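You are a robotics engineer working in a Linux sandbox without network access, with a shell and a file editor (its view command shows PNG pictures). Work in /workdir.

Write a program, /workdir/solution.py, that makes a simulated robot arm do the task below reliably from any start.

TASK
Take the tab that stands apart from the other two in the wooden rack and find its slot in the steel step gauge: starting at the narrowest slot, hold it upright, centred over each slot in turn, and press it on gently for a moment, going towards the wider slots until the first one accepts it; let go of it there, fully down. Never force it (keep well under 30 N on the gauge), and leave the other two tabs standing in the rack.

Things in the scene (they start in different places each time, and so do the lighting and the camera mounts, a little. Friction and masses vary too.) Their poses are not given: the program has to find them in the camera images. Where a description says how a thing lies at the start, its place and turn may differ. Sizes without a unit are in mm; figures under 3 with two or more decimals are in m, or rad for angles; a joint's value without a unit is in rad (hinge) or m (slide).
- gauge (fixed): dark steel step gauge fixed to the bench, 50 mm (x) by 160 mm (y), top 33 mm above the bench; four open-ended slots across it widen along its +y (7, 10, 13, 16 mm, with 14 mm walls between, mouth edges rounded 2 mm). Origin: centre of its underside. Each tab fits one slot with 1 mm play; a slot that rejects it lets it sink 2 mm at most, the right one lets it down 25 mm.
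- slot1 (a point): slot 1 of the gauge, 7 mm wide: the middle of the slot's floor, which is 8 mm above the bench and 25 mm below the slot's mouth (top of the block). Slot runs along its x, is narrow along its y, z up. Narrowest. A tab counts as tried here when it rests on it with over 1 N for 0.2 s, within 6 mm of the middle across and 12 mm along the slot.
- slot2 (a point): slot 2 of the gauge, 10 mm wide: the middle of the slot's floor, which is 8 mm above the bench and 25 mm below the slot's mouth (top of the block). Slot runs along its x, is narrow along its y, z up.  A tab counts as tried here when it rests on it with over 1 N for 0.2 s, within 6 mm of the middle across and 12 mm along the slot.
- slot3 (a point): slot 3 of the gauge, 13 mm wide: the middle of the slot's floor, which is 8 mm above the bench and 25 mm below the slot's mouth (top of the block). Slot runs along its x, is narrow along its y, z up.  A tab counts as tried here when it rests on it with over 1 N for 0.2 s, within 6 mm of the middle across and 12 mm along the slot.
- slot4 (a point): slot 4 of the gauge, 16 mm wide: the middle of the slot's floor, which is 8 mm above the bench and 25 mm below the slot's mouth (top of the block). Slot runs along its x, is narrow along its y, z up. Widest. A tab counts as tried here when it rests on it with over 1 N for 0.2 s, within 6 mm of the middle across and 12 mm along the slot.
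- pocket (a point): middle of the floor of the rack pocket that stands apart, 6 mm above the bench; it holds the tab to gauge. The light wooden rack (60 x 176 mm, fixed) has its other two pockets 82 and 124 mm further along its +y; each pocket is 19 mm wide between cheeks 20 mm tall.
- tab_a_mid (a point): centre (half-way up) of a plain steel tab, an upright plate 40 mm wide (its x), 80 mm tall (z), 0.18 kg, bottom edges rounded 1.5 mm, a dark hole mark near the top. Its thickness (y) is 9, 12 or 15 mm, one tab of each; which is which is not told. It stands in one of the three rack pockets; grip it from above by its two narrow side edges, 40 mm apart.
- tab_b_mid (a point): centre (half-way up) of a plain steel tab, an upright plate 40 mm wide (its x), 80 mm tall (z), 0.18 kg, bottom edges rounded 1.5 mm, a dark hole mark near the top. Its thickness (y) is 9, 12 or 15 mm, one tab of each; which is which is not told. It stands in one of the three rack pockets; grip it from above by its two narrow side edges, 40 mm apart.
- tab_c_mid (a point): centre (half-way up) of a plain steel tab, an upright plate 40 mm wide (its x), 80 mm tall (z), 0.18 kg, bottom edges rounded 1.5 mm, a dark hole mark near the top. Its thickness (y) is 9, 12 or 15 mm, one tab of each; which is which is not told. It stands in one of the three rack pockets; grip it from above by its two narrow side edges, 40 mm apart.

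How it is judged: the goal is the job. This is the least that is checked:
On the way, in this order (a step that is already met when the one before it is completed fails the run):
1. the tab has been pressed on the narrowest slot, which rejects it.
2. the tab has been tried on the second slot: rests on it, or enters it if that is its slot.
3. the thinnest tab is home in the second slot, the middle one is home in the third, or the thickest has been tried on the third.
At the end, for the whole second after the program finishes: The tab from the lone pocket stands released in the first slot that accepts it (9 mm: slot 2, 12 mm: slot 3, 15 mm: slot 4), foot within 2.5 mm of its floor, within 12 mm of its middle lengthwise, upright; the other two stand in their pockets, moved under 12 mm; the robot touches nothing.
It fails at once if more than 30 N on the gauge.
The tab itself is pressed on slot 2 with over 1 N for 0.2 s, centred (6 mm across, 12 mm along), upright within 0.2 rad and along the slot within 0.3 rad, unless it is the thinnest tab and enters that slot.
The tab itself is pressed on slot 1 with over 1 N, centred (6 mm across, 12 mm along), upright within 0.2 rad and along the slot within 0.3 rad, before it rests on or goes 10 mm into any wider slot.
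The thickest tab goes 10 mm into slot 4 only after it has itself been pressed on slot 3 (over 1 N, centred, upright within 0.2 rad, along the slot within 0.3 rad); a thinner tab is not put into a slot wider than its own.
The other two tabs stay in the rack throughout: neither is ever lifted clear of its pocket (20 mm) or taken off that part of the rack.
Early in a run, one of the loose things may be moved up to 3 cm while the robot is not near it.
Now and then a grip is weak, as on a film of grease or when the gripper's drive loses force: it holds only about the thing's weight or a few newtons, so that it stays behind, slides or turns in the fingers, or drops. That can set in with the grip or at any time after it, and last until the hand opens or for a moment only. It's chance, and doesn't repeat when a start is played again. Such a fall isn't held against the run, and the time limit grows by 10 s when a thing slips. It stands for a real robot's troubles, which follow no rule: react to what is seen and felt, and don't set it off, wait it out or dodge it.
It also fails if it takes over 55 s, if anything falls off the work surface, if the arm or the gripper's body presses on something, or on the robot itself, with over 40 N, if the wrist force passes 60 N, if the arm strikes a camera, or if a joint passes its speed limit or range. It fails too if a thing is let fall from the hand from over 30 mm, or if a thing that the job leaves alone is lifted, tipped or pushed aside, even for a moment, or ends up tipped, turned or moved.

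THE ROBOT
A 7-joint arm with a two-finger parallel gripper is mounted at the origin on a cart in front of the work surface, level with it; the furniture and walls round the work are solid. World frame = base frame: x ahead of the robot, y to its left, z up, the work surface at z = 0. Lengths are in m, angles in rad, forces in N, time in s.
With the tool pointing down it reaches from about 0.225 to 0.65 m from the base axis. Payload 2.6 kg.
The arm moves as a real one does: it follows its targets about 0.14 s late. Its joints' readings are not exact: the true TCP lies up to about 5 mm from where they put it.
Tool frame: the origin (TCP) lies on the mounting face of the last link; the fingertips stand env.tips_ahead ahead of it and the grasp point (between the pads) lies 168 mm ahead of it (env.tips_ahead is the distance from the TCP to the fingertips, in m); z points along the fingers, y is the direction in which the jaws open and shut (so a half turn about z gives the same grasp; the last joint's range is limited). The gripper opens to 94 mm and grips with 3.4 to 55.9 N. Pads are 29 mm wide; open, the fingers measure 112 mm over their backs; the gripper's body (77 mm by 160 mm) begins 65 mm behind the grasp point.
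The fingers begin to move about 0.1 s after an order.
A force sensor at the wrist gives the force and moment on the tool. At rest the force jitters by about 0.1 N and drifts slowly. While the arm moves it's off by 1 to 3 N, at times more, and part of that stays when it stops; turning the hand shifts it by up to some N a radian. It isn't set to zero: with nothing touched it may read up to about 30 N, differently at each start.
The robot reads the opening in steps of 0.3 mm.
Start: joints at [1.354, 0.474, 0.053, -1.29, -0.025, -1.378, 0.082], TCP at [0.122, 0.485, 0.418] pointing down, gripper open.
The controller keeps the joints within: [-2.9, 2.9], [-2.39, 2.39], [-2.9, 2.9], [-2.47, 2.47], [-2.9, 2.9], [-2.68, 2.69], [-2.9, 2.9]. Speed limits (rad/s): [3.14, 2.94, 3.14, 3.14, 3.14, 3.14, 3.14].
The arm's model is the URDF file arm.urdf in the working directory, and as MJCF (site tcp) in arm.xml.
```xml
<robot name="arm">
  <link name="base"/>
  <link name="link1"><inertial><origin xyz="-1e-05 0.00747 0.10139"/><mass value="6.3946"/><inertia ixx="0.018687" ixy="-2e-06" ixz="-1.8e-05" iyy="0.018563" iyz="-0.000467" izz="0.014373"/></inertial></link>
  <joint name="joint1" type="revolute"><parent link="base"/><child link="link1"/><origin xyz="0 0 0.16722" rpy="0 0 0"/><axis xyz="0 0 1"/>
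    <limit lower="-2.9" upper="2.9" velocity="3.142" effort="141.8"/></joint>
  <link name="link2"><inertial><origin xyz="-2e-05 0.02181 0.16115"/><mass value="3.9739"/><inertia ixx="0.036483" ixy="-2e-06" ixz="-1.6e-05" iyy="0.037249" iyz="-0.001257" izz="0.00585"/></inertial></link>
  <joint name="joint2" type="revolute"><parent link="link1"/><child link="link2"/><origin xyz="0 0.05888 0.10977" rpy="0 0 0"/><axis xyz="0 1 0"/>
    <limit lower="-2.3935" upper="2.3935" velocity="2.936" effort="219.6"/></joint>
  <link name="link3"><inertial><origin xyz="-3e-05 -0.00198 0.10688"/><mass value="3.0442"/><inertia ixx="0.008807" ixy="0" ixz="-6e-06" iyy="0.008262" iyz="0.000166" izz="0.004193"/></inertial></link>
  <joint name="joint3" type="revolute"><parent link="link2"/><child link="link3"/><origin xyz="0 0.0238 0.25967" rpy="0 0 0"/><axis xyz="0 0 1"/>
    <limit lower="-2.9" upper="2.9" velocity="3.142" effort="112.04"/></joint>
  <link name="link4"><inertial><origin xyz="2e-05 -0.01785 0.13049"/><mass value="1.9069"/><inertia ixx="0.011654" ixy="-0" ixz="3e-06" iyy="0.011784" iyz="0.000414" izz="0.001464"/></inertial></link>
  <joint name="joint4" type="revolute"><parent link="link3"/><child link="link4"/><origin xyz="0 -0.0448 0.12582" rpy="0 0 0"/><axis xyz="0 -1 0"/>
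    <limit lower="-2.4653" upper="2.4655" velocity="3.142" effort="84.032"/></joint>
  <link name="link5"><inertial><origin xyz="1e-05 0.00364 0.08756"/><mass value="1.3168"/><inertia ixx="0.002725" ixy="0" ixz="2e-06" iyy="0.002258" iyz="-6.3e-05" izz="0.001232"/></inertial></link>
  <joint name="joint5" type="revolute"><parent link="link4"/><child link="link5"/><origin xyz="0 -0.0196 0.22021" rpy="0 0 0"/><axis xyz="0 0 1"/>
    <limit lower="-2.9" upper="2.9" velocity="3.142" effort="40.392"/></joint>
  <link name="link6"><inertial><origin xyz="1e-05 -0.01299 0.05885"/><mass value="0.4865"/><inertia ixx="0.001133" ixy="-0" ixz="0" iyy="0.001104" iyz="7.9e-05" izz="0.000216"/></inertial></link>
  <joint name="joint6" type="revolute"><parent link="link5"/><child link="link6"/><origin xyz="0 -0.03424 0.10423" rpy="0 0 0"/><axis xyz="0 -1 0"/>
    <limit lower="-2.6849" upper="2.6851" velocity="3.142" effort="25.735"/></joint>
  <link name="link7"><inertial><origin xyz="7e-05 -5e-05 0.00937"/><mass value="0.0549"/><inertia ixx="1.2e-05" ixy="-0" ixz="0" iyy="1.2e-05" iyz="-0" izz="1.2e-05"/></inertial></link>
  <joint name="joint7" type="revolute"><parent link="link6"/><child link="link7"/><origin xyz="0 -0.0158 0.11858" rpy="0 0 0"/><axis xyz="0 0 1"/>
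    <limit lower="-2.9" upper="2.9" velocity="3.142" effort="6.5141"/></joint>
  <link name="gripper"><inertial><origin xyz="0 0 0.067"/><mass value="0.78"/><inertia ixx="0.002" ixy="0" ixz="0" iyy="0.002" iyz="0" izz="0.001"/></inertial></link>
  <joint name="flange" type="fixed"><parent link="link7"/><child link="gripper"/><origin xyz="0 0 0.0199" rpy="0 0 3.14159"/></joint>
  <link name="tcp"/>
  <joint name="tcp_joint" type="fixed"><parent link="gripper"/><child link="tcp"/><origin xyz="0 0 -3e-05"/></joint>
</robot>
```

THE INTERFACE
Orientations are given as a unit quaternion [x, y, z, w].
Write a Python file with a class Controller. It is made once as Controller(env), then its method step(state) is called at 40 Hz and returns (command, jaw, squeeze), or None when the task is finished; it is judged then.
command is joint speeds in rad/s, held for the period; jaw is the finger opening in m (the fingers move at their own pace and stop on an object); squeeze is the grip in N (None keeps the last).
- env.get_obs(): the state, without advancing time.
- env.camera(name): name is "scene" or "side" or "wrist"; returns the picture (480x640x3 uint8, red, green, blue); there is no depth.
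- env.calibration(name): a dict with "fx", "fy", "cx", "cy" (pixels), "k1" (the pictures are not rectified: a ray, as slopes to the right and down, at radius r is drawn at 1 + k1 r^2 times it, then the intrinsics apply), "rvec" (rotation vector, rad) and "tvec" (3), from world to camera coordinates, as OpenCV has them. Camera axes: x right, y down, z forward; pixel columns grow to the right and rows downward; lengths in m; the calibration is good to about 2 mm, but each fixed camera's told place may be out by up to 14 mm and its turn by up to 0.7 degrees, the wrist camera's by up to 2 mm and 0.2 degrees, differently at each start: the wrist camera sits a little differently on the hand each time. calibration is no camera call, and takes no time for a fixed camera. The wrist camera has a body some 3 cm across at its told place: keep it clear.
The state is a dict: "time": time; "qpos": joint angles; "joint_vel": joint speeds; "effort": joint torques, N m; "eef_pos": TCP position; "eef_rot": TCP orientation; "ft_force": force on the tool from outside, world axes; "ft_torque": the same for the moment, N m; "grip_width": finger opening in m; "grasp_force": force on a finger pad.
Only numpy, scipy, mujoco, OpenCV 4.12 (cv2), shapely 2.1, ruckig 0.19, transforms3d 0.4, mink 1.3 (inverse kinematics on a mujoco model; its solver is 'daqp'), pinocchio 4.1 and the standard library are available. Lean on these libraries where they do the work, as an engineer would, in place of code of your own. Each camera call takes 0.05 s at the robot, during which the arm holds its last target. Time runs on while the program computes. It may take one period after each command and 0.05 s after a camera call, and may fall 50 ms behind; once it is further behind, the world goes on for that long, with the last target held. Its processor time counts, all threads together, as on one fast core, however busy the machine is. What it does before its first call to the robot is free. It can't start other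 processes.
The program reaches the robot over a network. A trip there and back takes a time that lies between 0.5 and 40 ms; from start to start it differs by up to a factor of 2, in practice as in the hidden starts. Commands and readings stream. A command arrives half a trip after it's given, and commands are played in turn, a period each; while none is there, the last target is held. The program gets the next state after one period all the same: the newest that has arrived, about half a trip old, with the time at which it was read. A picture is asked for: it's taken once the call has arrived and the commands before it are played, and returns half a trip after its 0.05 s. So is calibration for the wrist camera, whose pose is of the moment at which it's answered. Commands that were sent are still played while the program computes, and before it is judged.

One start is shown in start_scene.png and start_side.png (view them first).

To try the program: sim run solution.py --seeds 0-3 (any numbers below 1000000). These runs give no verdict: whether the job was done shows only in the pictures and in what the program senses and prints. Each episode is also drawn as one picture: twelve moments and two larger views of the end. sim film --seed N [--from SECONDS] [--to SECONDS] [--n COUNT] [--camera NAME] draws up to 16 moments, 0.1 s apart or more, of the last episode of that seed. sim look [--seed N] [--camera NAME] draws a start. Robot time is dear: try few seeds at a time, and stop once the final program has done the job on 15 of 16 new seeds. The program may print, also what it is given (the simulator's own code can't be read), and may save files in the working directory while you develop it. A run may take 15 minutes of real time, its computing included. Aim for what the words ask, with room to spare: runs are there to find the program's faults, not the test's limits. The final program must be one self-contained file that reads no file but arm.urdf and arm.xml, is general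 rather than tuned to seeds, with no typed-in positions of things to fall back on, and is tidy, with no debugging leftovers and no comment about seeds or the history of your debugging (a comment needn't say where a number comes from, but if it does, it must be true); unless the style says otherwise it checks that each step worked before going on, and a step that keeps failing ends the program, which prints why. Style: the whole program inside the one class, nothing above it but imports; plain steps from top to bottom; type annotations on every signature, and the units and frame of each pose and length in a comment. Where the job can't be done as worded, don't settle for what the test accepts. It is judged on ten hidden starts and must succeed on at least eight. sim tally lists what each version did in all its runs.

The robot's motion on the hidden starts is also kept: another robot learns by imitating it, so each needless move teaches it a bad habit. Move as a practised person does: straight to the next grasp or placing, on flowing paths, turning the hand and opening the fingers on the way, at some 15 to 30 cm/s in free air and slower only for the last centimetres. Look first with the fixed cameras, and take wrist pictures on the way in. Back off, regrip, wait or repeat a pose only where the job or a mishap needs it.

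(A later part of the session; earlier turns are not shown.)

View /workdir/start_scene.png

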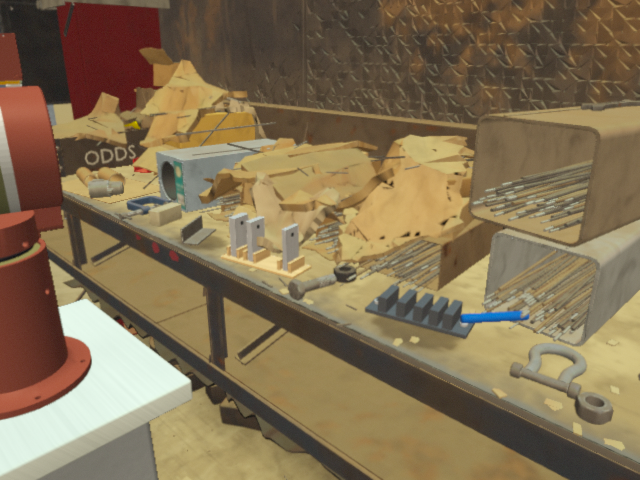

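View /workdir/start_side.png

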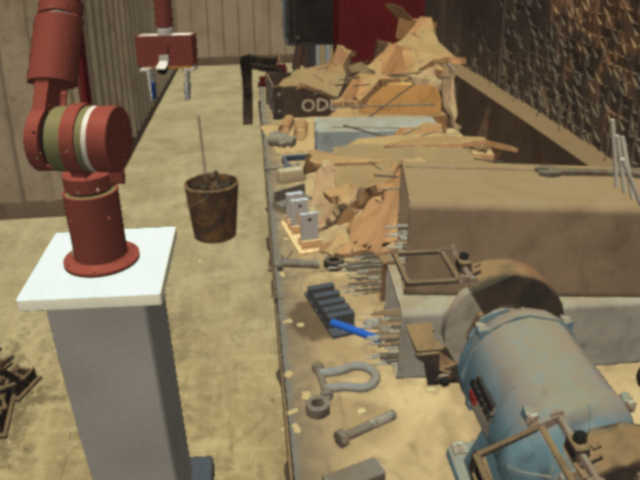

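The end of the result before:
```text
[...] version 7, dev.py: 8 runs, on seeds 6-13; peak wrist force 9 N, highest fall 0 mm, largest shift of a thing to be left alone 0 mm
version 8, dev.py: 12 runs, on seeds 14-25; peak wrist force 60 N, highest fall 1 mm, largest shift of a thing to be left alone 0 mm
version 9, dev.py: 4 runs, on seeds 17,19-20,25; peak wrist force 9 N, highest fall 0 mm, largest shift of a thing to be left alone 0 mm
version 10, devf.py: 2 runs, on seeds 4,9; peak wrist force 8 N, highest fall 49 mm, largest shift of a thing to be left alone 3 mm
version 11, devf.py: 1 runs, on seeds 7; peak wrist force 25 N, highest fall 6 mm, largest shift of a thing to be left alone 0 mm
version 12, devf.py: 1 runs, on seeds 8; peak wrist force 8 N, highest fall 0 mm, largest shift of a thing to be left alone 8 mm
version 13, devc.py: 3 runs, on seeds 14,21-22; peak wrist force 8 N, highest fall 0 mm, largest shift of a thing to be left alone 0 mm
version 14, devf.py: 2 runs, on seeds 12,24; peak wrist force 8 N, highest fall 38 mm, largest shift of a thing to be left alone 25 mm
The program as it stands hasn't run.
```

```bash
cd /workdir && sim --help 2>&1 | head -30; ls -lt pics | head -12; ls -lt data | head -12; cat sh.py; cat fault.py
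```

```text
usage: sim [-h] {run,look,film,tally} ...

positional arguments:
  {run,look,film,tally}

options:
  -h, --help            show this help message and exit
total 43728
-rw-r--r-- 1 agent agent 897901 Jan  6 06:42 film_63_24.png
-rw-r--r-- 1 agent agent 889474 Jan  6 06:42 film_63_12.png
-rw-r--r-- 1 agent agent 884923 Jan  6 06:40 film_61_22.png
-rw-r--r-- 1 agent agent 901328 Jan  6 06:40 film_61_21.png
-rw-r--r-- 1 agent agent 878381 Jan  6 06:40 film_61_14.png
-rw-r--r-- 1 agent agent 535977 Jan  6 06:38 part_2_9.png
-rw-r--r-- 1 agent agent 905383 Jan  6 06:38 film_58_8.png
-rw-r--r-- 1 agent agent 876540 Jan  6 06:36 film_57_7.png
-rw-r--r-- 1 agent agent 890887 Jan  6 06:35 film_56_9.png
-rw-r--r-- 1 agent agent 874181 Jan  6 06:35 film_56_4.png
-rw-r--r-- 1 agent agent 886112 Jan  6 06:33 film_54_25.png
total 164668
-rw-r--r-- 1 agent agent 23934203 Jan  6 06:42 r_1799217721772.pkl
-rw-r--r-- 1 agent agent 21140638 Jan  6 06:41 r_1799217718305.pkl
-rw-r--r-- 1 agent agent 17998032 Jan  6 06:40 r_1799217645255.pkl
-rw-r--r-- 1 agent agent 16085321 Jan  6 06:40 r_1799217641384.pkl
-rw-r--r-- 1 agent agent 14190111 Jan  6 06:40 r_1799217638191.pkl
-rw-r--r-- 1 agent agent  2766309 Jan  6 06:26 p0_1799216793818.pkl
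-rw-r--r-- 1 agent agent  2766309 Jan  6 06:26 p0_1799216793592.pkl
-rw-r--r-- 1 agent agent  2766309 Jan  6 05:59 p0_1799215187085.pkl
-rw-r--r-- 1 agent agent  2766309 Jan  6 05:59 p0_1799215186130.pkl
-rw-r--r-- 1 agent agent  2766309 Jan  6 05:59 p0_1799215185948.pkl
-rw-r--r-- 1 agent agent  2766309 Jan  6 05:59 p0_1799215184593.pkl
import pickle,glob,sys,numpy as np,cv2
# usage: sh.py idsuffix[:pics] ...
ims=[]
for a in sys.argv[1:]:
    i,_,ps=a.partition(':'); f=glob.glob('data/r_*%s.pkl'%i)[0]
    L,P,T,m=pickle.load(open(f,'rb'))
    if not ps or ps[0]=='+': print('==',f); print('\n'.join(T))
    for k in ps.strip('+').split(',') if ps.strip('+') else []:
        im=P[int(k)]['im'].copy(); cv2.putText(im,'%s:%s %.2f'%(i,k,P[int(k)]['state']['time']),(5,470),0,.7,(255,255,0),2); ims.append(im)
if ims:
    while len(ims)%3: ims.append(ims[0]*0)
    cv2.imwrite('a.png',np.vstack([np.hstack(ims[i:i+3]) for i in range(0,len(ims),3)])[...,::-1])

_D=Controller
class Controller(_D):
    t0=None
    def step(s,st):
        r=super().step(st)
        if r is None: return r
        if s.t0 is None and (COND): s.t0=st['time']; print('FAULT at',s.t0)
        if s.t0 is not None and st['time']<s.t0+DUR and s.gripping: return r[0],0.0425,r[2]
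        return r
```

View /workdir/pics/film_63_24.png

View /workdir/pics/film_63_12.png

```bash
cd /workdir && python sh.py 7721772 7718305
```

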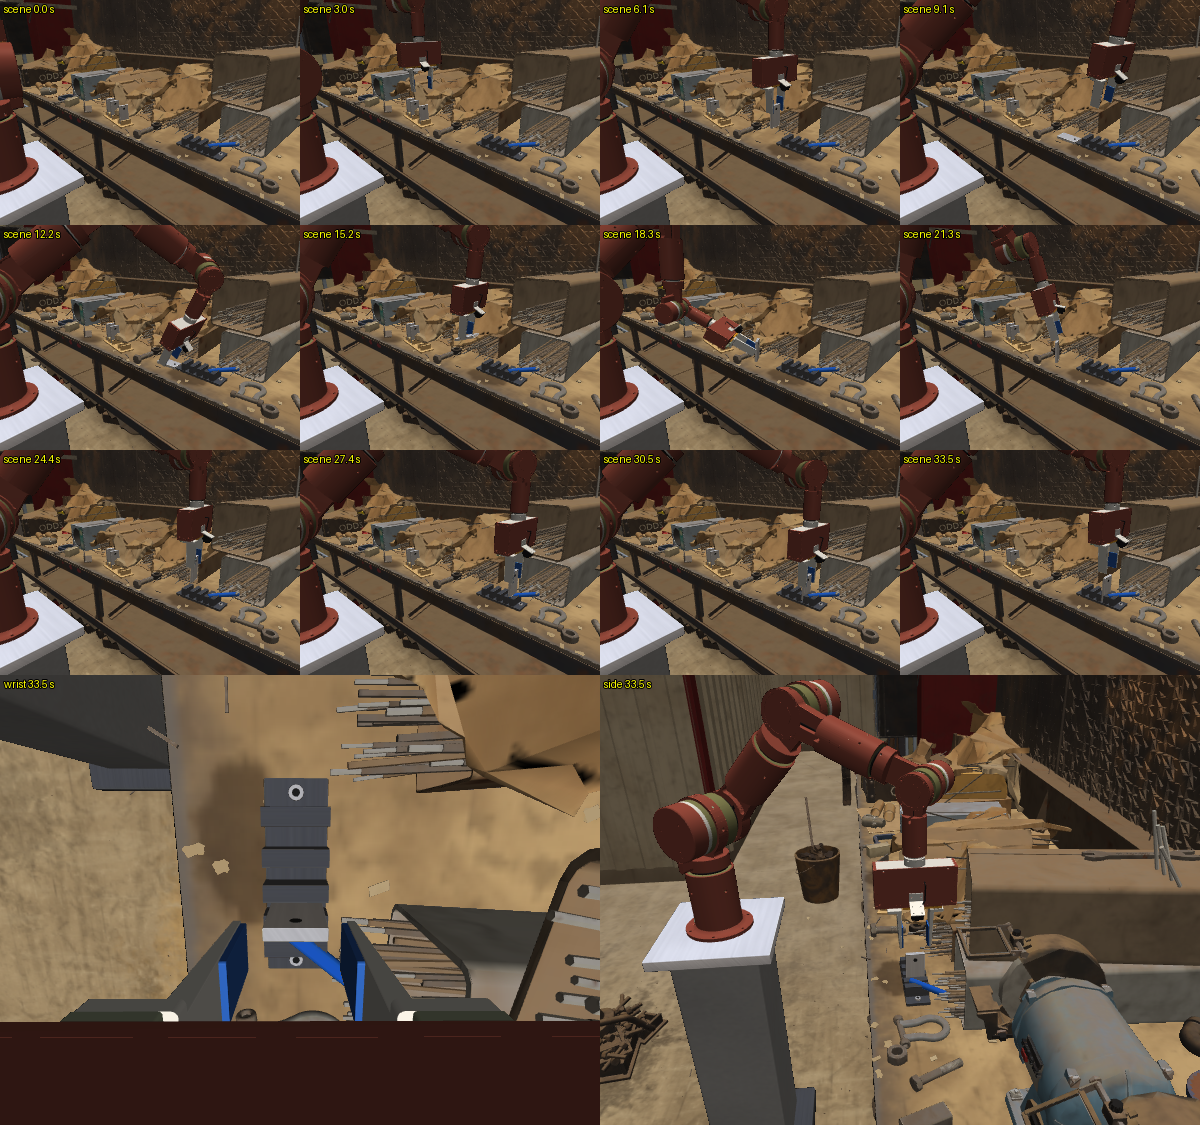

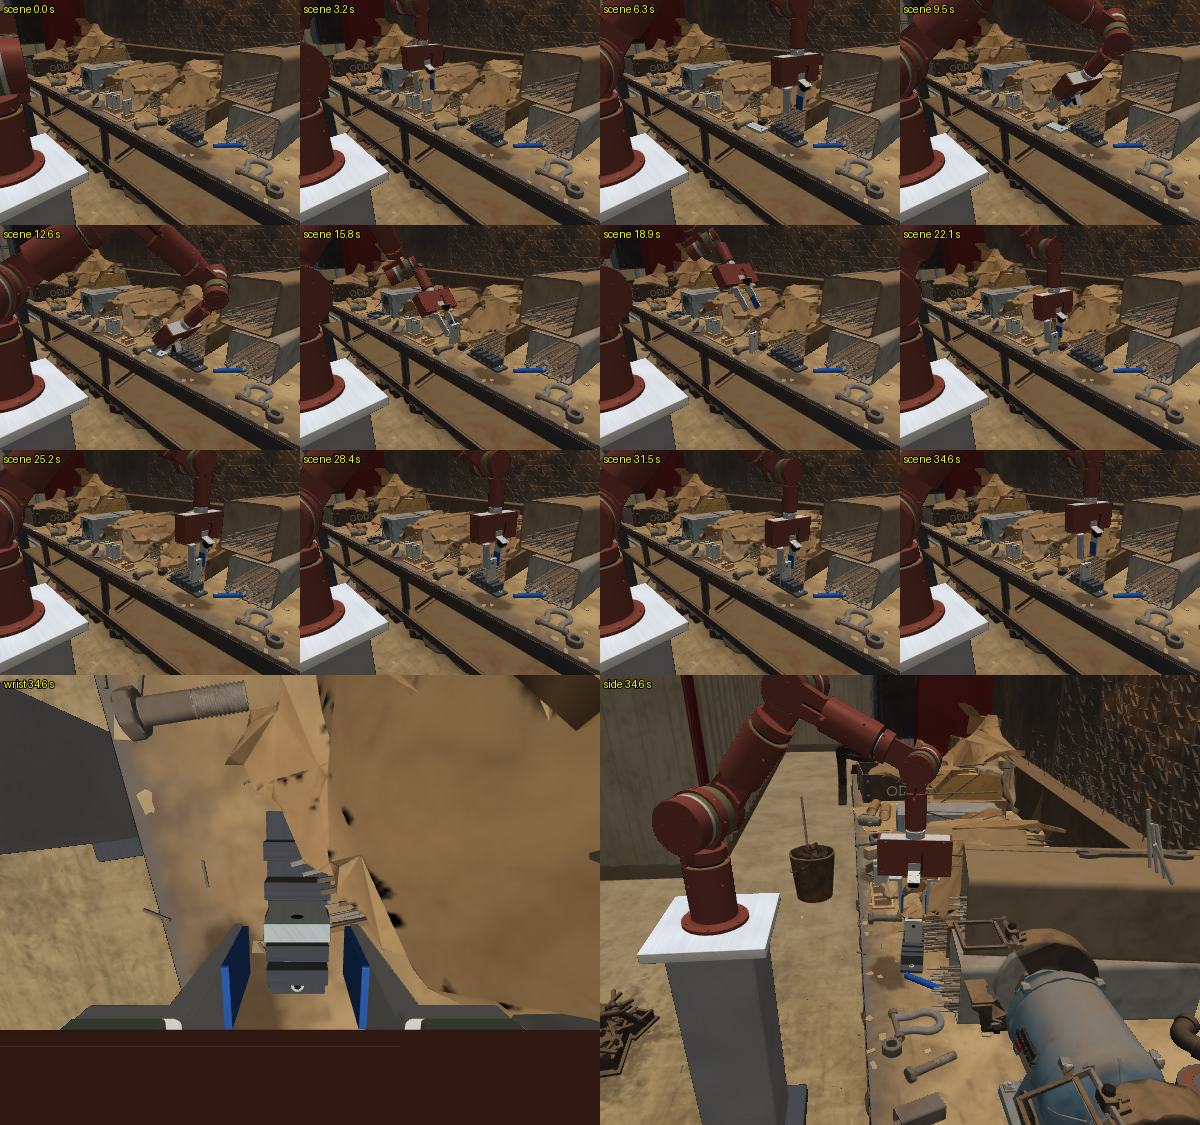

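```text
== data/r_1799217721772.pkl
0.00 PIC 0
0.00 PIC 1
0.00    fit G [492.3, -222.9, -0.0, -9.9, 0.0, 0.0] m0.87 s1.000
0.00    fit G [493.3, -221.6, -0.0, 170.4, 0.0, 0.0] m0.70 s1.000
0.00 >approach
2.52 PIC 2
3.05 PIC 3
3.10    fit t12 [444.8, 48.0, 5.4, 0.2, 0.0, -0.0] m0.92 s1.006
3.10 <approach None
3.10 >close_on [444.8, 48.0, 5.4, 0.2, 0.0, -0.0]
3.65 >close_hand
3.90 <close_hand None
3.90 PIC 4
3.96    fit t12 [444.1, 48.3, 7.4, 0.1, 0.1, -0.0] m0.94 s0.991
3.96 <close_on None
3.96 >lift 0.0080
4.33 PIC 5
4.38    fit t12 [440.6, 47.3, 81.1, 0.2, 0.5, -0.2] m0.97 s1.000
4.38 track 0.0000 [-0.2, 0.3, -61.9, 0.0, 0.0, 0.0] 40.0000
4.38 <lift None
4.38 >carry_to 0
4.78 PIC 6
4.84    fit t12 [448.9, 32.7, 108.0, -0.7, 0.1, -0.1] m0.97 s1.000
4.84 track 0.0000 [-0.2, 0.3, -61.9, 0.0, 0.0, 0.0] 40.0000
4.84    fit t12 [448.8, 32.2, 40.9, -0.7, 0.2, 0.0] m0.98 s1.000
5.79 >recover
5.79 >halt
6.52 <halt None
7.47 PIC 7
7.52    fit t12 [481.1, -128.8, 39.0, 92.7, 0.0, 0.0] m0.54 s1.000
7.52    fit t12 [481.1, -129.3, 41.9, 92.9, 0.0, 0.0] m0.54 s1.000
7.52    fit t12 [465.7, -133.1, 69.8, 90.7, 0.0, 0.0] m0.49 s1.000
7.52    fit t12 [465.6, -99.2, 7.2, 0.6, 0.7, 94.3] m0.82 s1.000
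7.52    fit t12 [465.5, -101.0, 6.5, 1.2, 0.9, 85.0] m0.84 s1.000
7.52    fit t12 [465.7, -99.0, 7.7, 0.2, 0.8, 99.5] m0.82 s1.000
7.52    fit t12 [465.8, -100.3, 8.5, -179.6, -1.0, 85.4] m0.81 s1.000
7.52    fit t12 [465.9, -100.2, 9.4, 179.9, -1.0, 79.9] m0.77 s1.000
7.52    fit t12 [465.2, -99.8, 4.3, -178.1, -1.1, 100.7] m0.74 s1.000
7.52    fit t12 [465.8, -99.4, 9.1, 0.3, 1.0, 94.8] m0.83 s1.000
7.52    fit t12 [465.3, -99.0, 5.7, 1.6, 1.2, 79.8] m0.73 s1.000
7.52    fit t12 [466.0, -99.3, 10.4, -0.1, 1.2, 100.3] m0.79 s1.000
7.52 >stand_up [464.6, -61.2, 3.0, 1.2, 0.9, 85.0]
9.55 PIC 8
9.61    fit t12 [466.1, -100.0, 7.1, 0.7, 1.5, 86.2] m0.91 s1.000
9.61    fit t12 [465.8, -95.7, 4.9, 1.4, 2.7, 74.3] m0.78 s1.000
9.61    fit t12 [466.1, -101.4, 7.1, 0.8, 1.6, 94.9] m0.91 s1.000
10.78 >press [465.5, -60.1, 9.5, 0.7, 1.5, 86.2]
11.91 <press True 25.7000
12.51 >close_hand
12.53 <close_hand None
15.06 PIC 9
15.11    fit t12 [470.1, -83.8, 116.7, 0.4, -1.3, 10.3] m0.80 s1.000
15.11    fit t12 [469.7, -78.7, 115.0, 0.9, -1.9, -2.3] m0.60 s1.000
15.11    fit t12 [470.4, -88.5, 115.7, -0.1, -0.4, 21.0] m0.76 s1.000
15.11 >set_down [468.7, -81.2, 0.0, 1.2, 0.0, 0.0]
16.21 >press [468.7, -81.2, 0.0, 1.2, 0.0, 0.0]
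17.51 <press True 31.2000
17.51 PIC 10
17.57    fit t12 [469.2, -81.6, 68.2, 1.2, -0.1, -0.1] m0.00 s1.000
17.57    fit t12 [468.7, -81.7, 47.3, 1.2, -0.1, -0.1] m0.20 s1.000
17.57    fit t12 [468.9, -81.7, 49.2, 1.2, -0.1, -0.1] m0.28 s1.000
17.57    fit t12 [468.7, -81.7, 56.3, 1.2, -0.1, -0.1] m0.25 s1.000
17.57    fit t12 [468.7, -81.7, 59.9, 1.2, -0.1, -0.1] m0.29 s1.000
17.57    fit t12 [469.2, -81.6, 68.2, 1.2, -0.1, -0.1] m0.00 s1.000
17.57    fit t12 [469.2, -81.6, 74.2, 1.2, -0.1, -0.1] m0.00 s1.000
17.57    fit t12 [469.1, -81.6, 80.2, 1.2, -0.1, -0.1] m0.00 s1.000
17.57    fit t12 [469.1, -81.6, 86.2, 1.2, -0.1, -0.1] m0.00 s1.000
17.57    fit t12 [469.1, -81.6, 92.2, 1.2, -0.1, -0.1] m0.00 s1.000
17.57    fit t12 [469.1, -81.6, 98.2, 1.2, -0.1, -0.1] m0.00 s1.000
17.57    fit t12 [469.1, -80.8, 70.7, 1.2, -0.1, -2.8] m0.50 s1.000
17.57    fit t12 [469.1, -81.0, 70.5, 1.2, -0.1, -2.4] m0.61 s1.000
17.57    fit t12 [469.1, -81.1, 71.4, 1.2, -0.1, -2.2] m0.65 s1.000
17.57    fit t12 [469.1, -81.4, 71.2, 1.2, -0.1, -1.6] m0.66 s1.000
17.57    fit t12 [469.1, -81.6, 70.5, 1.2, -0.1, -0.8] m0.59 s1.000
17.57    fit t12 [469.1, -81.5, 66.4, 1.2, -0.1, -0.3] m0.55 s1.000
17.57    fit t12 [469.0, -80.9, 63.7, 1.2, -0.1, 0.6] m0.52 s1.000
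17.57    fit t12 [468.8, -81.0, 65.6, 1.2, -0.1, 3.1] m0.55 s1.000
17.57    fit t12 [468.4, -81.9, 68.9, 1.2, 0.0, 12.0] m0.49 s1.000
17.57    fit t12 [469.6, -82.0, 58.8, 1.3, -0.1, -15.5] m0.23 s1.000
17.57    fit t12 [469.7, -81.1, 62.0, 1.3, -0.1, -12.8] m0.28 s1.000
17.57    fit t12 [469.2, -81.5, 60.6, 1.2, -0.1, -2.6] m0.32 s1.000
17.57    fit t12 [469.1, -81.6, 59.8, 1.2, -0.1, -1.9] m0.33 s1.000
17.57    fit t12 [469.1, -81.6, 59.6, 1.2, -0.1, -0.8] m0.35 s1.000
17.57    fit t12 [468.8, -81.6, 59.0, 1.2, -0.1, 3.2] m0.35 s1.000
17.57    fit t12 [468.6, -81.5, 58.6, 1.2, -0.1, 6.6] m0.35 s1.000
17.57    fit t12 [468.7, -81.0, 57.3, 1.2, -0.1, 4.3] m0.33 s1.000
17.57    fit t12 [468.4, -80.5, 56.4, 1.3, -0.0, 13.6] m0.38 s1.000
17.57 >recover
17.57 >halt
17.89 <halt None
20.04 PIC 11
20.09    fit t12 [470.0, -79.1, 40.2, 3.0, 0.0, -0.0] m0.99 s1.000
20.09    fit t12 [470.0, -78.8, 41.1, 2.9, 0.0, -0.0] m0.99 s1.000
20.09    fit t12 [470.1, -78.2, 43.2, 3.0, 0.0, -0.0] m0.95 s1.000
21.32 PIC 12
21.38    fit t12 [470.2, -81.0, 40.3, 3.1, 0.0, 0.0] m0.97 s1.000
21.38 <recover [470.2, -81.0, 0.3, 3.1, 0.0, 0.0]
21.38 >close_on [470.2, -81.0, 0.3, 3.1, 0.0, 0.0]
21.93 >close_hand
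22.18 <close_hand None
22.18 PIC 13
22.23    fit t12 [469.6, -81.0, 1.6, 2.7, 0.1, 0.0] m0.96 s0.991
22.23 <close_on None
22.23 >lift 0.0080
22.61 PIC 14
22.67    fit t12 [465.7, -81.1, 76.0, 2.9, 0.5, -0.0] m0.97 s1.000
22.67 track 0.0000 [-0.2, 0.1, -62.6, 0.0, 0.0, 0.0] 40.0000
22.67 <lift None
22.67 >carry_to 0
23.14 PIC 15
23.19    fit t12 [472.4, -95.1, 109.5, 1.0, 0.1, -0.0] m0.97 s1.000
23.19 track 0.0000 [-0.2, 0.1, -62.6, 0.0, 0.0, 0.0] 40.0000
23.19    fit t12 [472.5, -95.5, 42.4, 1.0, 0.1, 0.1] m0.93 s1.000
23.69 PIC 16
23.74    fit t12 [482.1, -205.0, 128.6, -4.7, -0.5, 0.0] m1.00 s1.000
23.74 track 0.0000 [-0.5, -0.3, -63.6, -0.3, -0.0, 0.1] 40.0000
23.74    fit G [501.0, -212.0, 2.0, -9.0, 0.0, 0.1] m0.69 s1.000
23.74    fit G [500.0, -218.9, -10.6, 171.2, -0.0, -0.0] m0.36 s1.000
24.22 PIC 17
24.27    fit t12 [490.1, -250.2, 112.8, -8.2, 0.2, 0.2] m0.99 s1.000
24.27 track 0.0000 [-0.5, -0.3, -63.6, -0.3, -0.0, 0.1] 40.0000
24.27    fit G [501.1, -213.7, 3.4, -9.1, 0.1, 0.1] m0.71 s1.000
24.27    fit G [501.2, -213.4, 1.8, 171.1, 0.0, 0.1] m0.35 s1.000
24.27 <carry_to None
24.27 >try_slot 0
24.48 >press [494.7, -253.7, 36.4, -9.1, 0.1, 0.1]
25.80 <press True 2.7000
25.80 PIC 18
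25.85    fit t12 [495.5, -254.3, 99.7, -9.1, -0.0, -0.0] m0.98 s1.000
25.85 track 0.0000 [-0.5, -0.3, -63.6, -0.3, -0.0, 0.1] 40.0000
25.85 range 0.0026
25.85 <try_slot False
25.85 >hop_to 1
25.85 >lift 0.0020
26.35 PIC 19
26.41    fit t12 [492.3, -253.0, 101.9, -9.0, 0.5, 0.1] m0.99 s1.000
26.41 track 0.0000 [-0.5, 0.5, -61.0, -0.3, -0.0, 0.1] 40.0000
26.41 <lift None
26.81 <hop_to None
26.81 >try_slot 1
26.93 >press [498.2, -231.5, 36.4, -9.1, 0.1, 0.1]
28.08 <press True 1.3000
28.08 PIC 20
28.13    fit t12 [498.6, -232.7, 98.5, -9.0, -0.0, 0.0] m0.98 s1.000
28.13 track 0.0000 [-0.5, 0.5, -61.0, -0.3, -0.0, 0.1] 40.0000
28.13 range 0.0002
28.13 <try_slot False
28.13 >hop_to 2
28.13 >lift 0.0020
28.58 PIC 21
28.64    fit t12 [495.8, -231.1, 100.8, -9.1, 0.5, 0.2] m0.99 s1.000
28.64 track 0.0000 [-0.5, 0.6, -60.8, -0.3, -0.0, 0.1] 40.0000
28.64 <lift None
29.07 <hop_to None
29.07 >try_slot 2
29.19 >press [502.2, -206.4, 36.4, -9.1, 0.1, 0.1]
30.57 <press False 4.5000
30.57 PIC 22
30.62    fit t12 [502.6, -207.2, 95.2, -9.0, -0.0, 0.1] m0.98 s1.000
30.62 track 0.0000 [-0.5, 0.6, -60.8, -0.3, -0.0, 0.1] 40.0000
30.62 >press [502.2, -206.4, 11.4, -9.1, 0.1, 0.1]
32.24 <press True 24.9000
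32.24 PIC 23
32.30    fit t12 [502.7, -207.3, 74.8, -9.0, -0.0, 0.0] m1.00 s1.000
32.30 track 0.0000 [-0.5, 0.6, -60.8, -0.3, -0.0, 0.1] 40.0000
32.30 <try_slot True
32.30 >let_go 2
32.30 >open_hand
32.50 <open_hand None
33.20 PIC 24
33.25    fit t12 [502.5, -206.2, 10.3, -9.0, -0.0, 0.0] m0.93 s1.000
33.25 <let_go None
== data/r_1799217718305.pkl
0.00 PIC 0
0.00 PIC 1
0.00    fit G [472.6, -306.4, -0.0, 1.0, 0.0, -0.0] m0.57 s1.000
0.00    fit G [472.9, -306.3, -0.0, -179.3, 0.0, 0.0] m0.46 s1.000
0.00 >approach
2.58 PIC 2
3.20 PIC 3
3.26    fit t12 [448.6, 34.6, 3.8, -12.1, 0.0, -0.0] m0.97 s0.761
3.26 <approach None
3.26 >close_on [448.6, 34.6, 3.8, -12.1, 0.0, -0.0]
3.88 >close_hand
4.13 <close_hand None
4.13 PIC 4
4.18    fit t9 [446.3, 34.9, 5.0, -12.3, 0.1, -0.0] m0.97 s1.004
4.18 <close_on None
4.18 >lift 0.0080
4.56 PIC 5
4.61    fit t9 [442.5, 33.1, 78.7, -12.2, 0.5, -0.3] m0.99 s1.000
4.61 track 0.0000 [-1.7, -0.9, -62.7, 0.0, 0.0, 0.0] 40.0000
4.61 <lift None
4.61 >carry_to 0
5.03 PIC 6
5.09    fit t9 [449.1, 18.5, 107.8, -10.9, 0.1, -0.1] m1.00 s1.000
5.09 track 0.0000 [-1.7, -0.9, -62.7, 0.0, 0.0, 0.0] 40.0000
5.09    fit t9 [448.9, 18.9, 42.1, -10.9, 0.1, 0.0] m0.98 s1.000
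6.44 >recover
6.44 >halt
7.14 <halt None
8.09 PIC 7
8.14    fit t9 [461.4, -220.5, 43.8, 93.2, 0.0, 0.0] m0.47 s1.000
8.14    fit t9 [462.6, -223.5, 58.4, 93.2, 0.0, 0.0] m0.48 s1.000
8.14    fit t9 [463.8, -226.5, 73.7, 93.1, 0.0, 0.0] m0.47 s1.000
8.14    fit t9 [470.0, -183.7, 6.1, 3.0, 0.4, 93.2] m0.85 s1.000
8.14    fit t9 [469.9, -183.9, 3.1, 3.2, 0.2, 78.9] m0.78 s1.000
8.14    fit t9 [470.0, -183.7, 8.7, 3.0, -0.6, 101.0] m1.00 s1.000
8.14    fit t9 [470.1, -184.0, 7.6, 2.8, -0.1, 93.7] m0.88 s1.000
8.14    fit t9 [470.0, -184.0, 3.9, 3.3, -0.8, 79.1] m0.77 s1.000
8.14    fit t9 [470.0, -184.0, 10.2, 3.2, 0.9, 101.3] m1.00 s1.000
8.14    fit t9 [470.1, -184.1, 8.8, 2.9, -0.2, 94.2] m0.89 s1.000
8.14    fit t9 [470.0, -184.2, 4.8, 3.4, -0.8, 79.3] m0.76 s1.000
8.14    fit t9 [470.0, -184.2, 11.3, 3.3, 0.9, 101.6] m1.00 s1.000
8.14 >stand_up [467.9, -144.5, 16.3, 3.0, -0.6, 101.0]
10.30 PIC 8
10.35    fit t9 [470.6, -185.9, 5.7, 3.0, -0.7, 99.2] m0.95 s1.000
10.35    fit t9 [470.5, -184.9, 5.7, 3.1, -0.5, 89.4] m1.00 s1.000
10.35    fit t9 [470.5, -185.6, 5.4, 3.1, -0.7, 109.2] m0.82 s1.000
11.55 >press [468.4, -145.0, 10.3, 3.1, -0.5, 89.4]
12.97 <press False 27.3000
13.57 >close_hand
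13.60 <close_hand None
16.27 PIC 9
16.33    fit t9 [464.7, -154.8, 114.7, 27.8, -1.0, 8.4] m0.82 s1.000
16.33    fit t9 [463.4, -151.4, 115.7, 25.1, 0.3, -1.2] m0.72 s1.000
16.33    fit t9 [465.6, -157.5, 115.0, 26.1, -1.5, 15.6] m0.82 s1.000
16.33 >set_down [463.0, -141.9, 0.0, 31.6, 0.0, 0.0]
17.41 >press [463.0, -141.9, 0.0, 31.6, 0.0, 0.0]
19.18 <press True 33.7000
19.18 PIC 10
19.23    fit t9 [463.1, -142.3, 65.3, 31.7, -0.1, -0.2] m0.58 s1.000
19.23    fit t9 [463.2, -142.3, 40.9, 31.7, -0.1, -0.2] m0.41 s1.000
19.23    fit t9 [463.2, -142.3, 49.0, 31.7, -0.1, -0.2] m0.42 s1.000
19.23    fit t9 [463.1, -142.3, 54.5, 31.7, -0.1, -0.2] m0.42 s1.000
19.23    fit t9 [463.1, -142.3, 61.3, 31.6, -0.0, -0.2] m0.88 s1.000
19.23    fit t9 [463.1, -142.3, 65.3, 31.7, -0.1, -0.2] m0.58 s1.000
19.23    fit t9 [463.7, -141.9, 71.3, 31.7, -0.1, -0.2] m0.00 s1.000
19.23    fit t9 [463.7, -141.9, 77.3, 31.7, -0.1, -0.2] m0.00 s1.000
19.23    fit t9 [463.7, -141.9, 83.3, 31.7, -0.1, -0.2] m0.00 s1.000
19.23    fit t9 [463.7, -141.9, 89.3, 31.7, -0.1, -0.2] m0.00 s1.000
19.23    fit t9 [463.7, -141.9, 95.3, 31.7, -0.1, -0.2] m0.00 s1.000
19.23    fit t9 [461.7, -139.9, 73.7, 31.6, -0.1, -7.7] m0.42 s1.000
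19.23    fit t9 [462.5, -141.2, 70.4, 31.6, -0.1, -4.9] m0.44 s1.000
19.23    fit t9 [463.1, -142.2, 65.8, 31.6, -0.1, -2.5] m0.56 s1.000
19.23    fit t9 [463.1, -142.2, 65.9, 31.6, -0.1, -2.0] m0.56 s1.000
19.23    fit t9 [463.2, -142.3, 63.7, 31.7, -0.2, -1.6] m0.56 s1.000
19.23    fit t9 [463.2, -142.1, 64.1, 31.7, -0.2, -0.3] m0.65 s1.000
19.23    fit t9 [463.2, -142.1, 64.6, 31.7, -0.2, 1.5] m0.61 s1.000
19.23    fit t9 [463.3, -142.3, 65.7, 31.8, -0.2, 1.5] m0.60 s1.000
19.23    fit t9 [463.3, -142.5, 66.1, 31.7, -0.1, 7.3] m0.48 s1.000
19.23    fit t9 [463.4, -141.7, 62.6, 31.7, -0.0, -16.0] m0.47 s1.000
19.23    fit t9 [463.1, -142.2, 61.7, 31.7, -0.0, -7.3] m0.65 s1.000
19.23    fit t9 [463.2, -142.2, 61.7, 31.6, -0.0, -6.8] m0.70 s1.000
19.23    fit t9 [463.2, -142.2, 61.4, 31.6, -0.1, -2.0] m0.62 s1.000
19.23    fit t9 [463.2, -142.2, 61.4, 31.7, -0.2, -1.4] m0.57 s1.000
19.23    fit t9 [463.2, -142.2, 60.0, 31.7, -0.2, -0.6] m0.59 s1.000
19.23    fit t9 [463.2, -142.1, 60.6, 31.7, -0.2, 1.0] m0.66 s1.000
19.23    fit t9 [463.4, -142.5, 62.5, 31.7, -0.2, 3.9] m0.50 s1.000
19.23    fit t9 [463.7, -143.1, 64.4, 31.7, -0.1, 9.5] m0.54 s1.000
19.23 !track 0.0040 [-2.4, 36.4, -34.9, 0.4, -1.2, 61.9] 40.0000
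19.23 <set_down None
19.23 >open_hand
19.49 <open_hand None
21.89 PIC 11
21.94    fit t9 [462.6, -137.7, 39.1, 30.3, 0.0, -0.0] m1.00 s1.000
21.94    fit t9 [462.5, -137.6, 39.4, 30.3, 0.0, -0.0] m1.00 s1.000
21.94    fit t9 [462.4, -137.5, 39.9, 30.3, 0.0, 0.0] m1.00 s1.000
21.94 <stand_up [462.6, -137.7, -0.9, 30.3, 0.0, -0.0]
21.94 <recover [462.6, -137.7, -0.9, 30.3, 0.0, -0.0]
21.94 >close_on [462.6, -137.7, -0.9, 30.3, 0.0, -0.0]
22.56 >close_hand
22.81 <close_hand None
22.81 PIC 12
22.87    fit t9 [461.5, -138.3, 0.8, 30.0, 0.0, 0.1] m0.98 s0.993
22.87 <close_on None
22.87 >lift 0.0080
23.24 PIC 13
23.29    fit t9 [456.8, -138.5, 74.1, 30.1, 0.5, 0.4] m0.99 s1.000
23.29 track 0.0000 [-1.4, -0.4, -62.3, 0.0, 0.0, 0.0] 40.0000
23.29 <lift None
23.29 >carry_to 0
23.77 PIC 14
23.82    fit t9 [463.8, -150.4, 109.2, 27.6, 0.1, 0.0] m0.96 s1.000
23.82 track 0.0000 [-1.4, -0.4, -62.3, 0.0, 0.0, 0.0] 40.0000
23.82    fit t9 [464.5, -151.2, 41.2, 27.7, 0.1, -0.0] m0.99 s1.000
24.54 PIC 15
24.60    fit t9 [475.3, -316.3, 128.0, 7.0, -0.4, -0.1] m0.99 s1.000
24.60 track 0.0000 [-1.9, -1.5, -64.2, -0.1, -0.1, -0.0] 40.0000
24.60    fit G [479.8, -308.3, 1.7, 0.7, 0.0, -0.0] m0.88 s1.000
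24.60    fit G [479.9, -308.1, 0.3, -179.3, -0.0, -0.0] m0.46 s1.000
25.07 PIC 16
25.12    fit t9 [479.3, -357.0, 115.4, -0.1, -0.4, -0.1] m0.99 s1.000
25.12 track 0.0000 [-1.9, -1.5, -64.2, -0.1, -0.1, -0.0] 40.0000
25.12    fit G [480.3, -310.1, 1.9, 0.5, 0.0, -0.0] m0.96 s1.000
25.12    fit G [480.3, -310.0, 1.6, -179.6, 0.0, 0.0] m0.51 s1.000
25.12 <carry_to None
25.12 >try_slot 0
25.38 >press [480.6, -350.6, 34.9, 0.5, 0.0, -0.0]
26.95 <press True 4.0000
26.95 PIC 17
27.00    fit t9 [481.1, -351.4, 96.8, 0.4, -0.1, -0.1] m0.99 s1.000
27.00 track 0.0000 [-1.9, -1.5, -64.2, -0.1, -0.1, -0.0] 40.0000
27.00 range 0.0030
27.00 <try_slot False
27.00 >hop_to 1
27.00 >lift 0.0020
27.52 PIC 18
27.58    fit t9 [477.8, -349.5, 98.9, 0.4, 0.5, 0.2] m0.99 s1.000
27.58 track 0.0000 [-1.8, -0.5, -61.3, -0.1, -0.1, -0.0] 40.0000
27.58 <lift None
27.98 <hop_to None
27.98 >try_slot 1
28.11 >press [480.4, -328.1, 34.9, 0.5, 0.0, -0.0]
29.51 <press False 4.6000
29.51 PIC 19
29.56    fit t9 [480.9, -328.9, 93.3, 0.3, -0.1, -0.0] m1.00 s1.000
29.56 track 0.0000 [-1.8, -0.5, -61.3, -0.1, -0.1, -0.0] 40.0000
29.56 >press [480.4, -328.1, 9.9, 0.5, 0.0, -0.0]
31.16 <press True 24.9000
31.16 PIC 20
31.21    fit t9 [480.7, -329.3, 73.2, 0.4, -0.0, -0.0] m1.00 s1.000
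31.21 track 0.0000 [-1.8, -0.5, -61.3, -0.1, -0.1, -0.0] 40.0000
31.21 <try_slot True
31.21 >let_go 1
31.21 >open_hand
31.41 <open_hand None
32.11 PIC 21
32.17    fit t9 [480.7, -328.3, 8.4, 0.4, -0.0, -0.0] m0.93 s1.000
32.17 <let_go None
```

```bash
cd /workdir && sim film --seed 12 --from 0 --to 34 --n 4 --camera scene; sim film --seed 24 --from 0 --to 33 --n 4 --camera scene; python sh.py 7721772:7,8,11 7718305:7,8,11
```

View /workdir/a.png

```text
picture: /workdir/pics/part_3_12.png
picture: /workdir/pics/part_4_24.png
```

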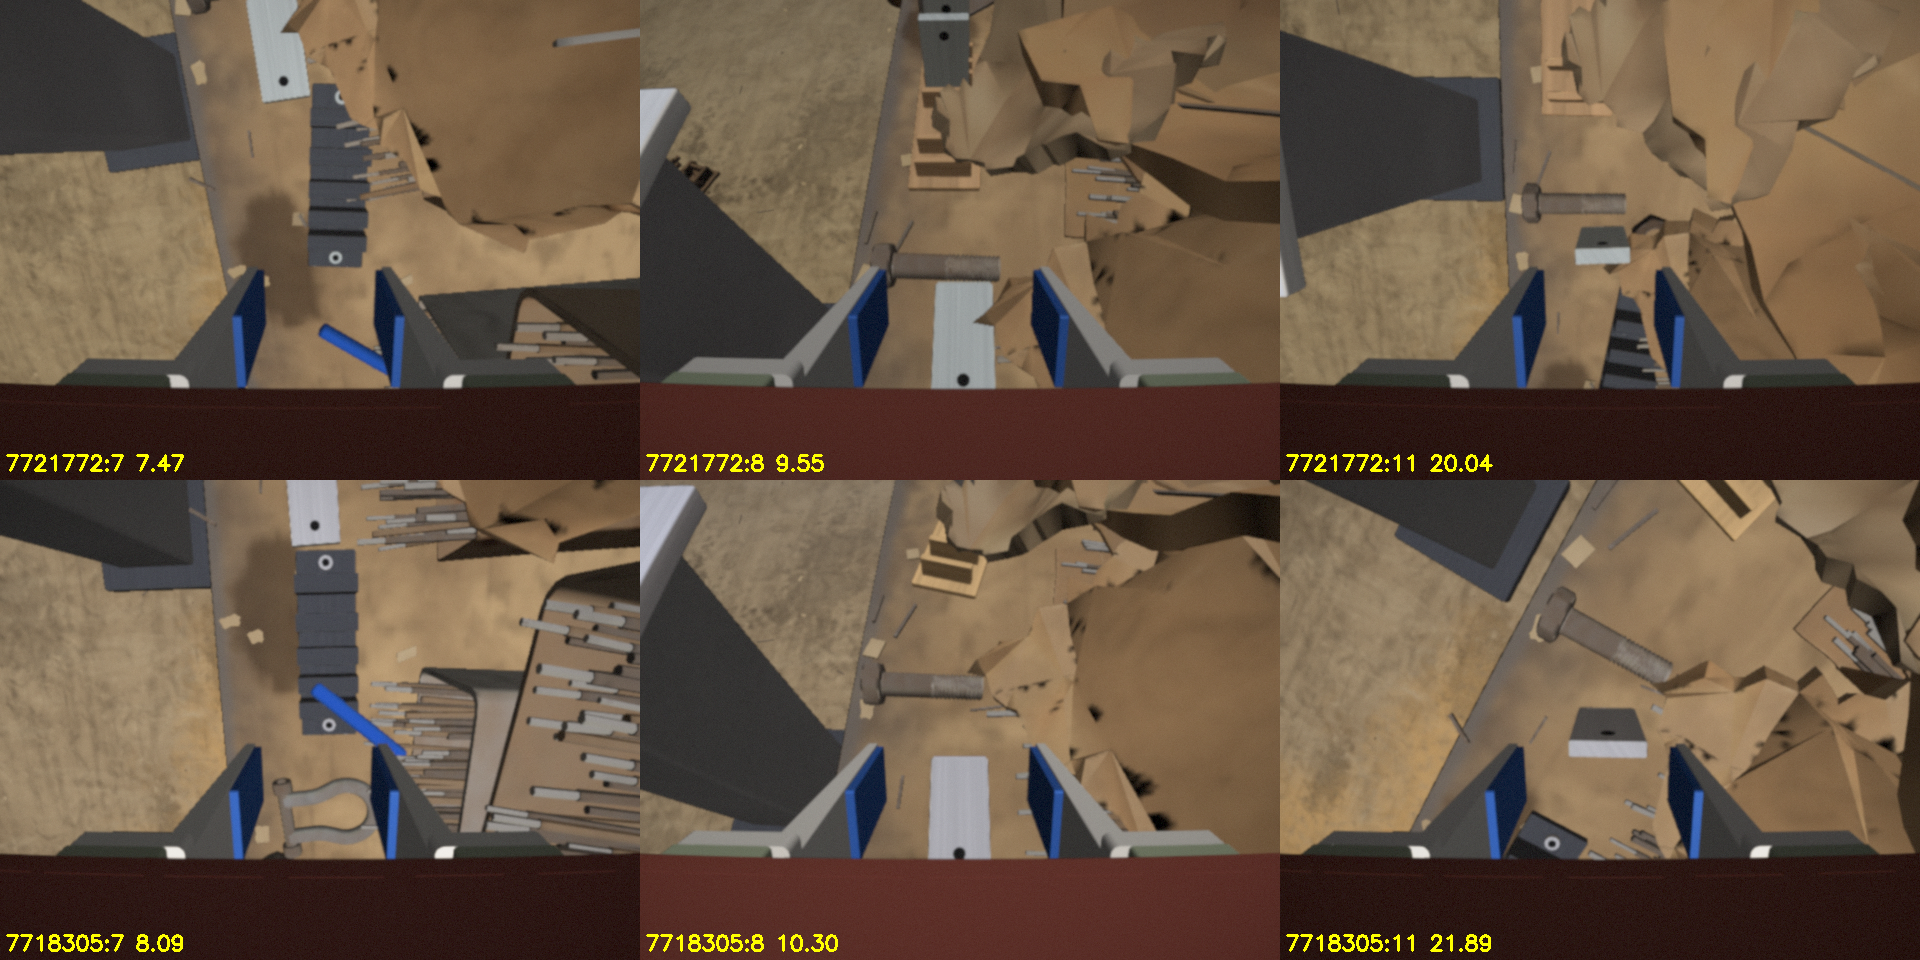

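View /workdir/pics/part_3_12.png

View /workdir/pics/part_4_24.png

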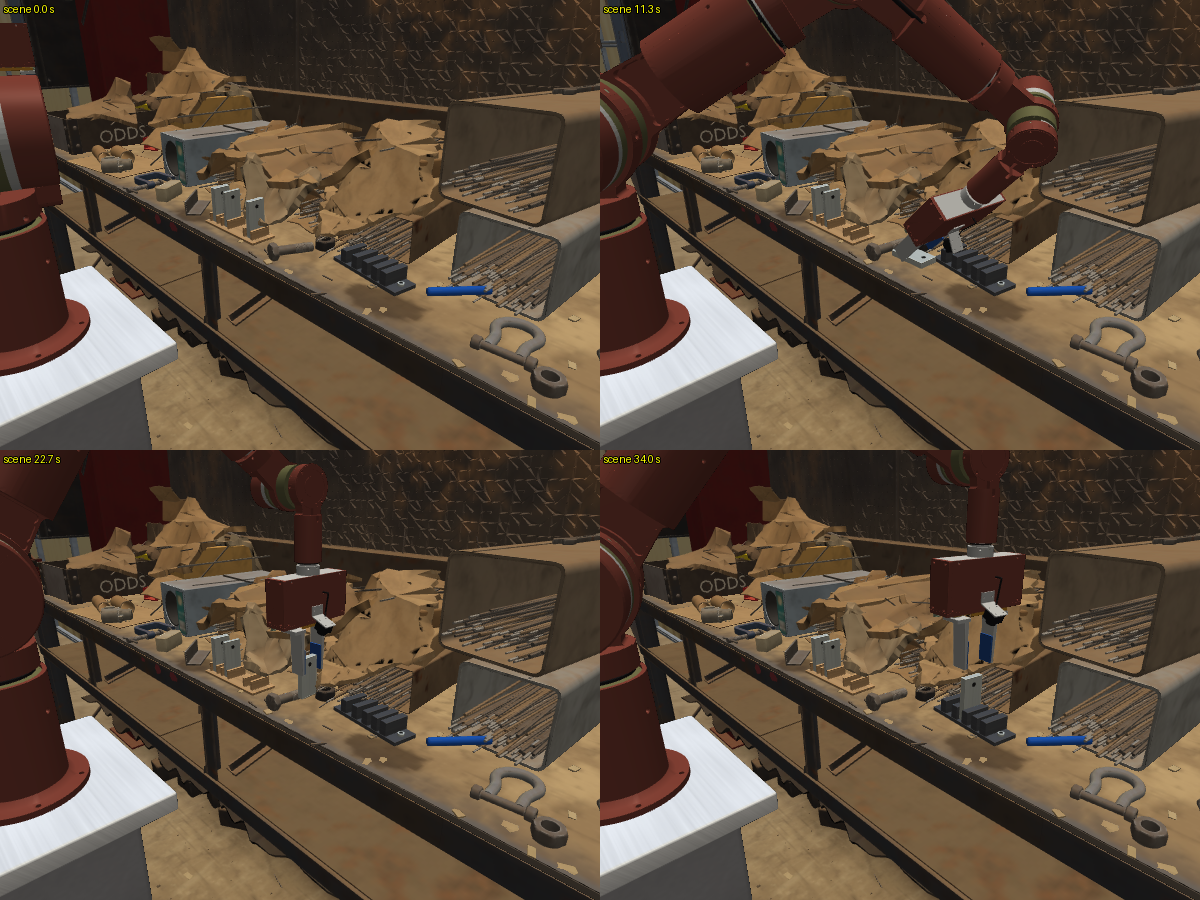

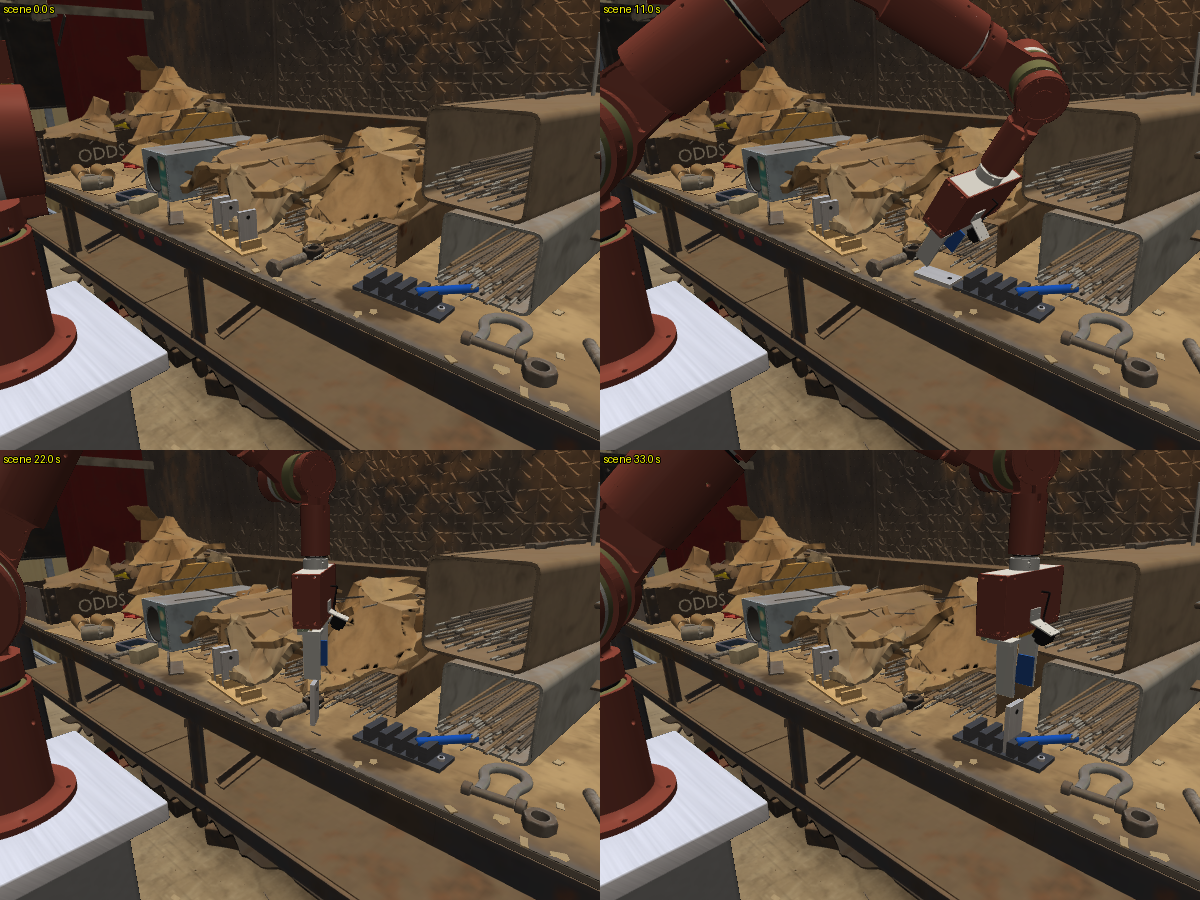

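```bash
cd /workdir && python -c "
import cv2,numpy as np
o=[]
for f in ('part_3_12','part_4_24'):
    a=cv2.imread('pics/%s.png'%f); s=a[:450,:600].astype(int); e=a[450:,600:].astype(int)
    d=np.clip(np.abs(s-e).max(-1)*6,0,255).astype('uint8'); o.append(cv2.resize(d,None,fx=1.5,fy=1.5))
cv2.imwrite('a.png',np.hstack(o))"; sim tally --help
```

View /workdir/a.png

```text
usage: sim tally [-h] [program]

positional arguments:
  program

options:
  -h, --help  show this help message and exit
```

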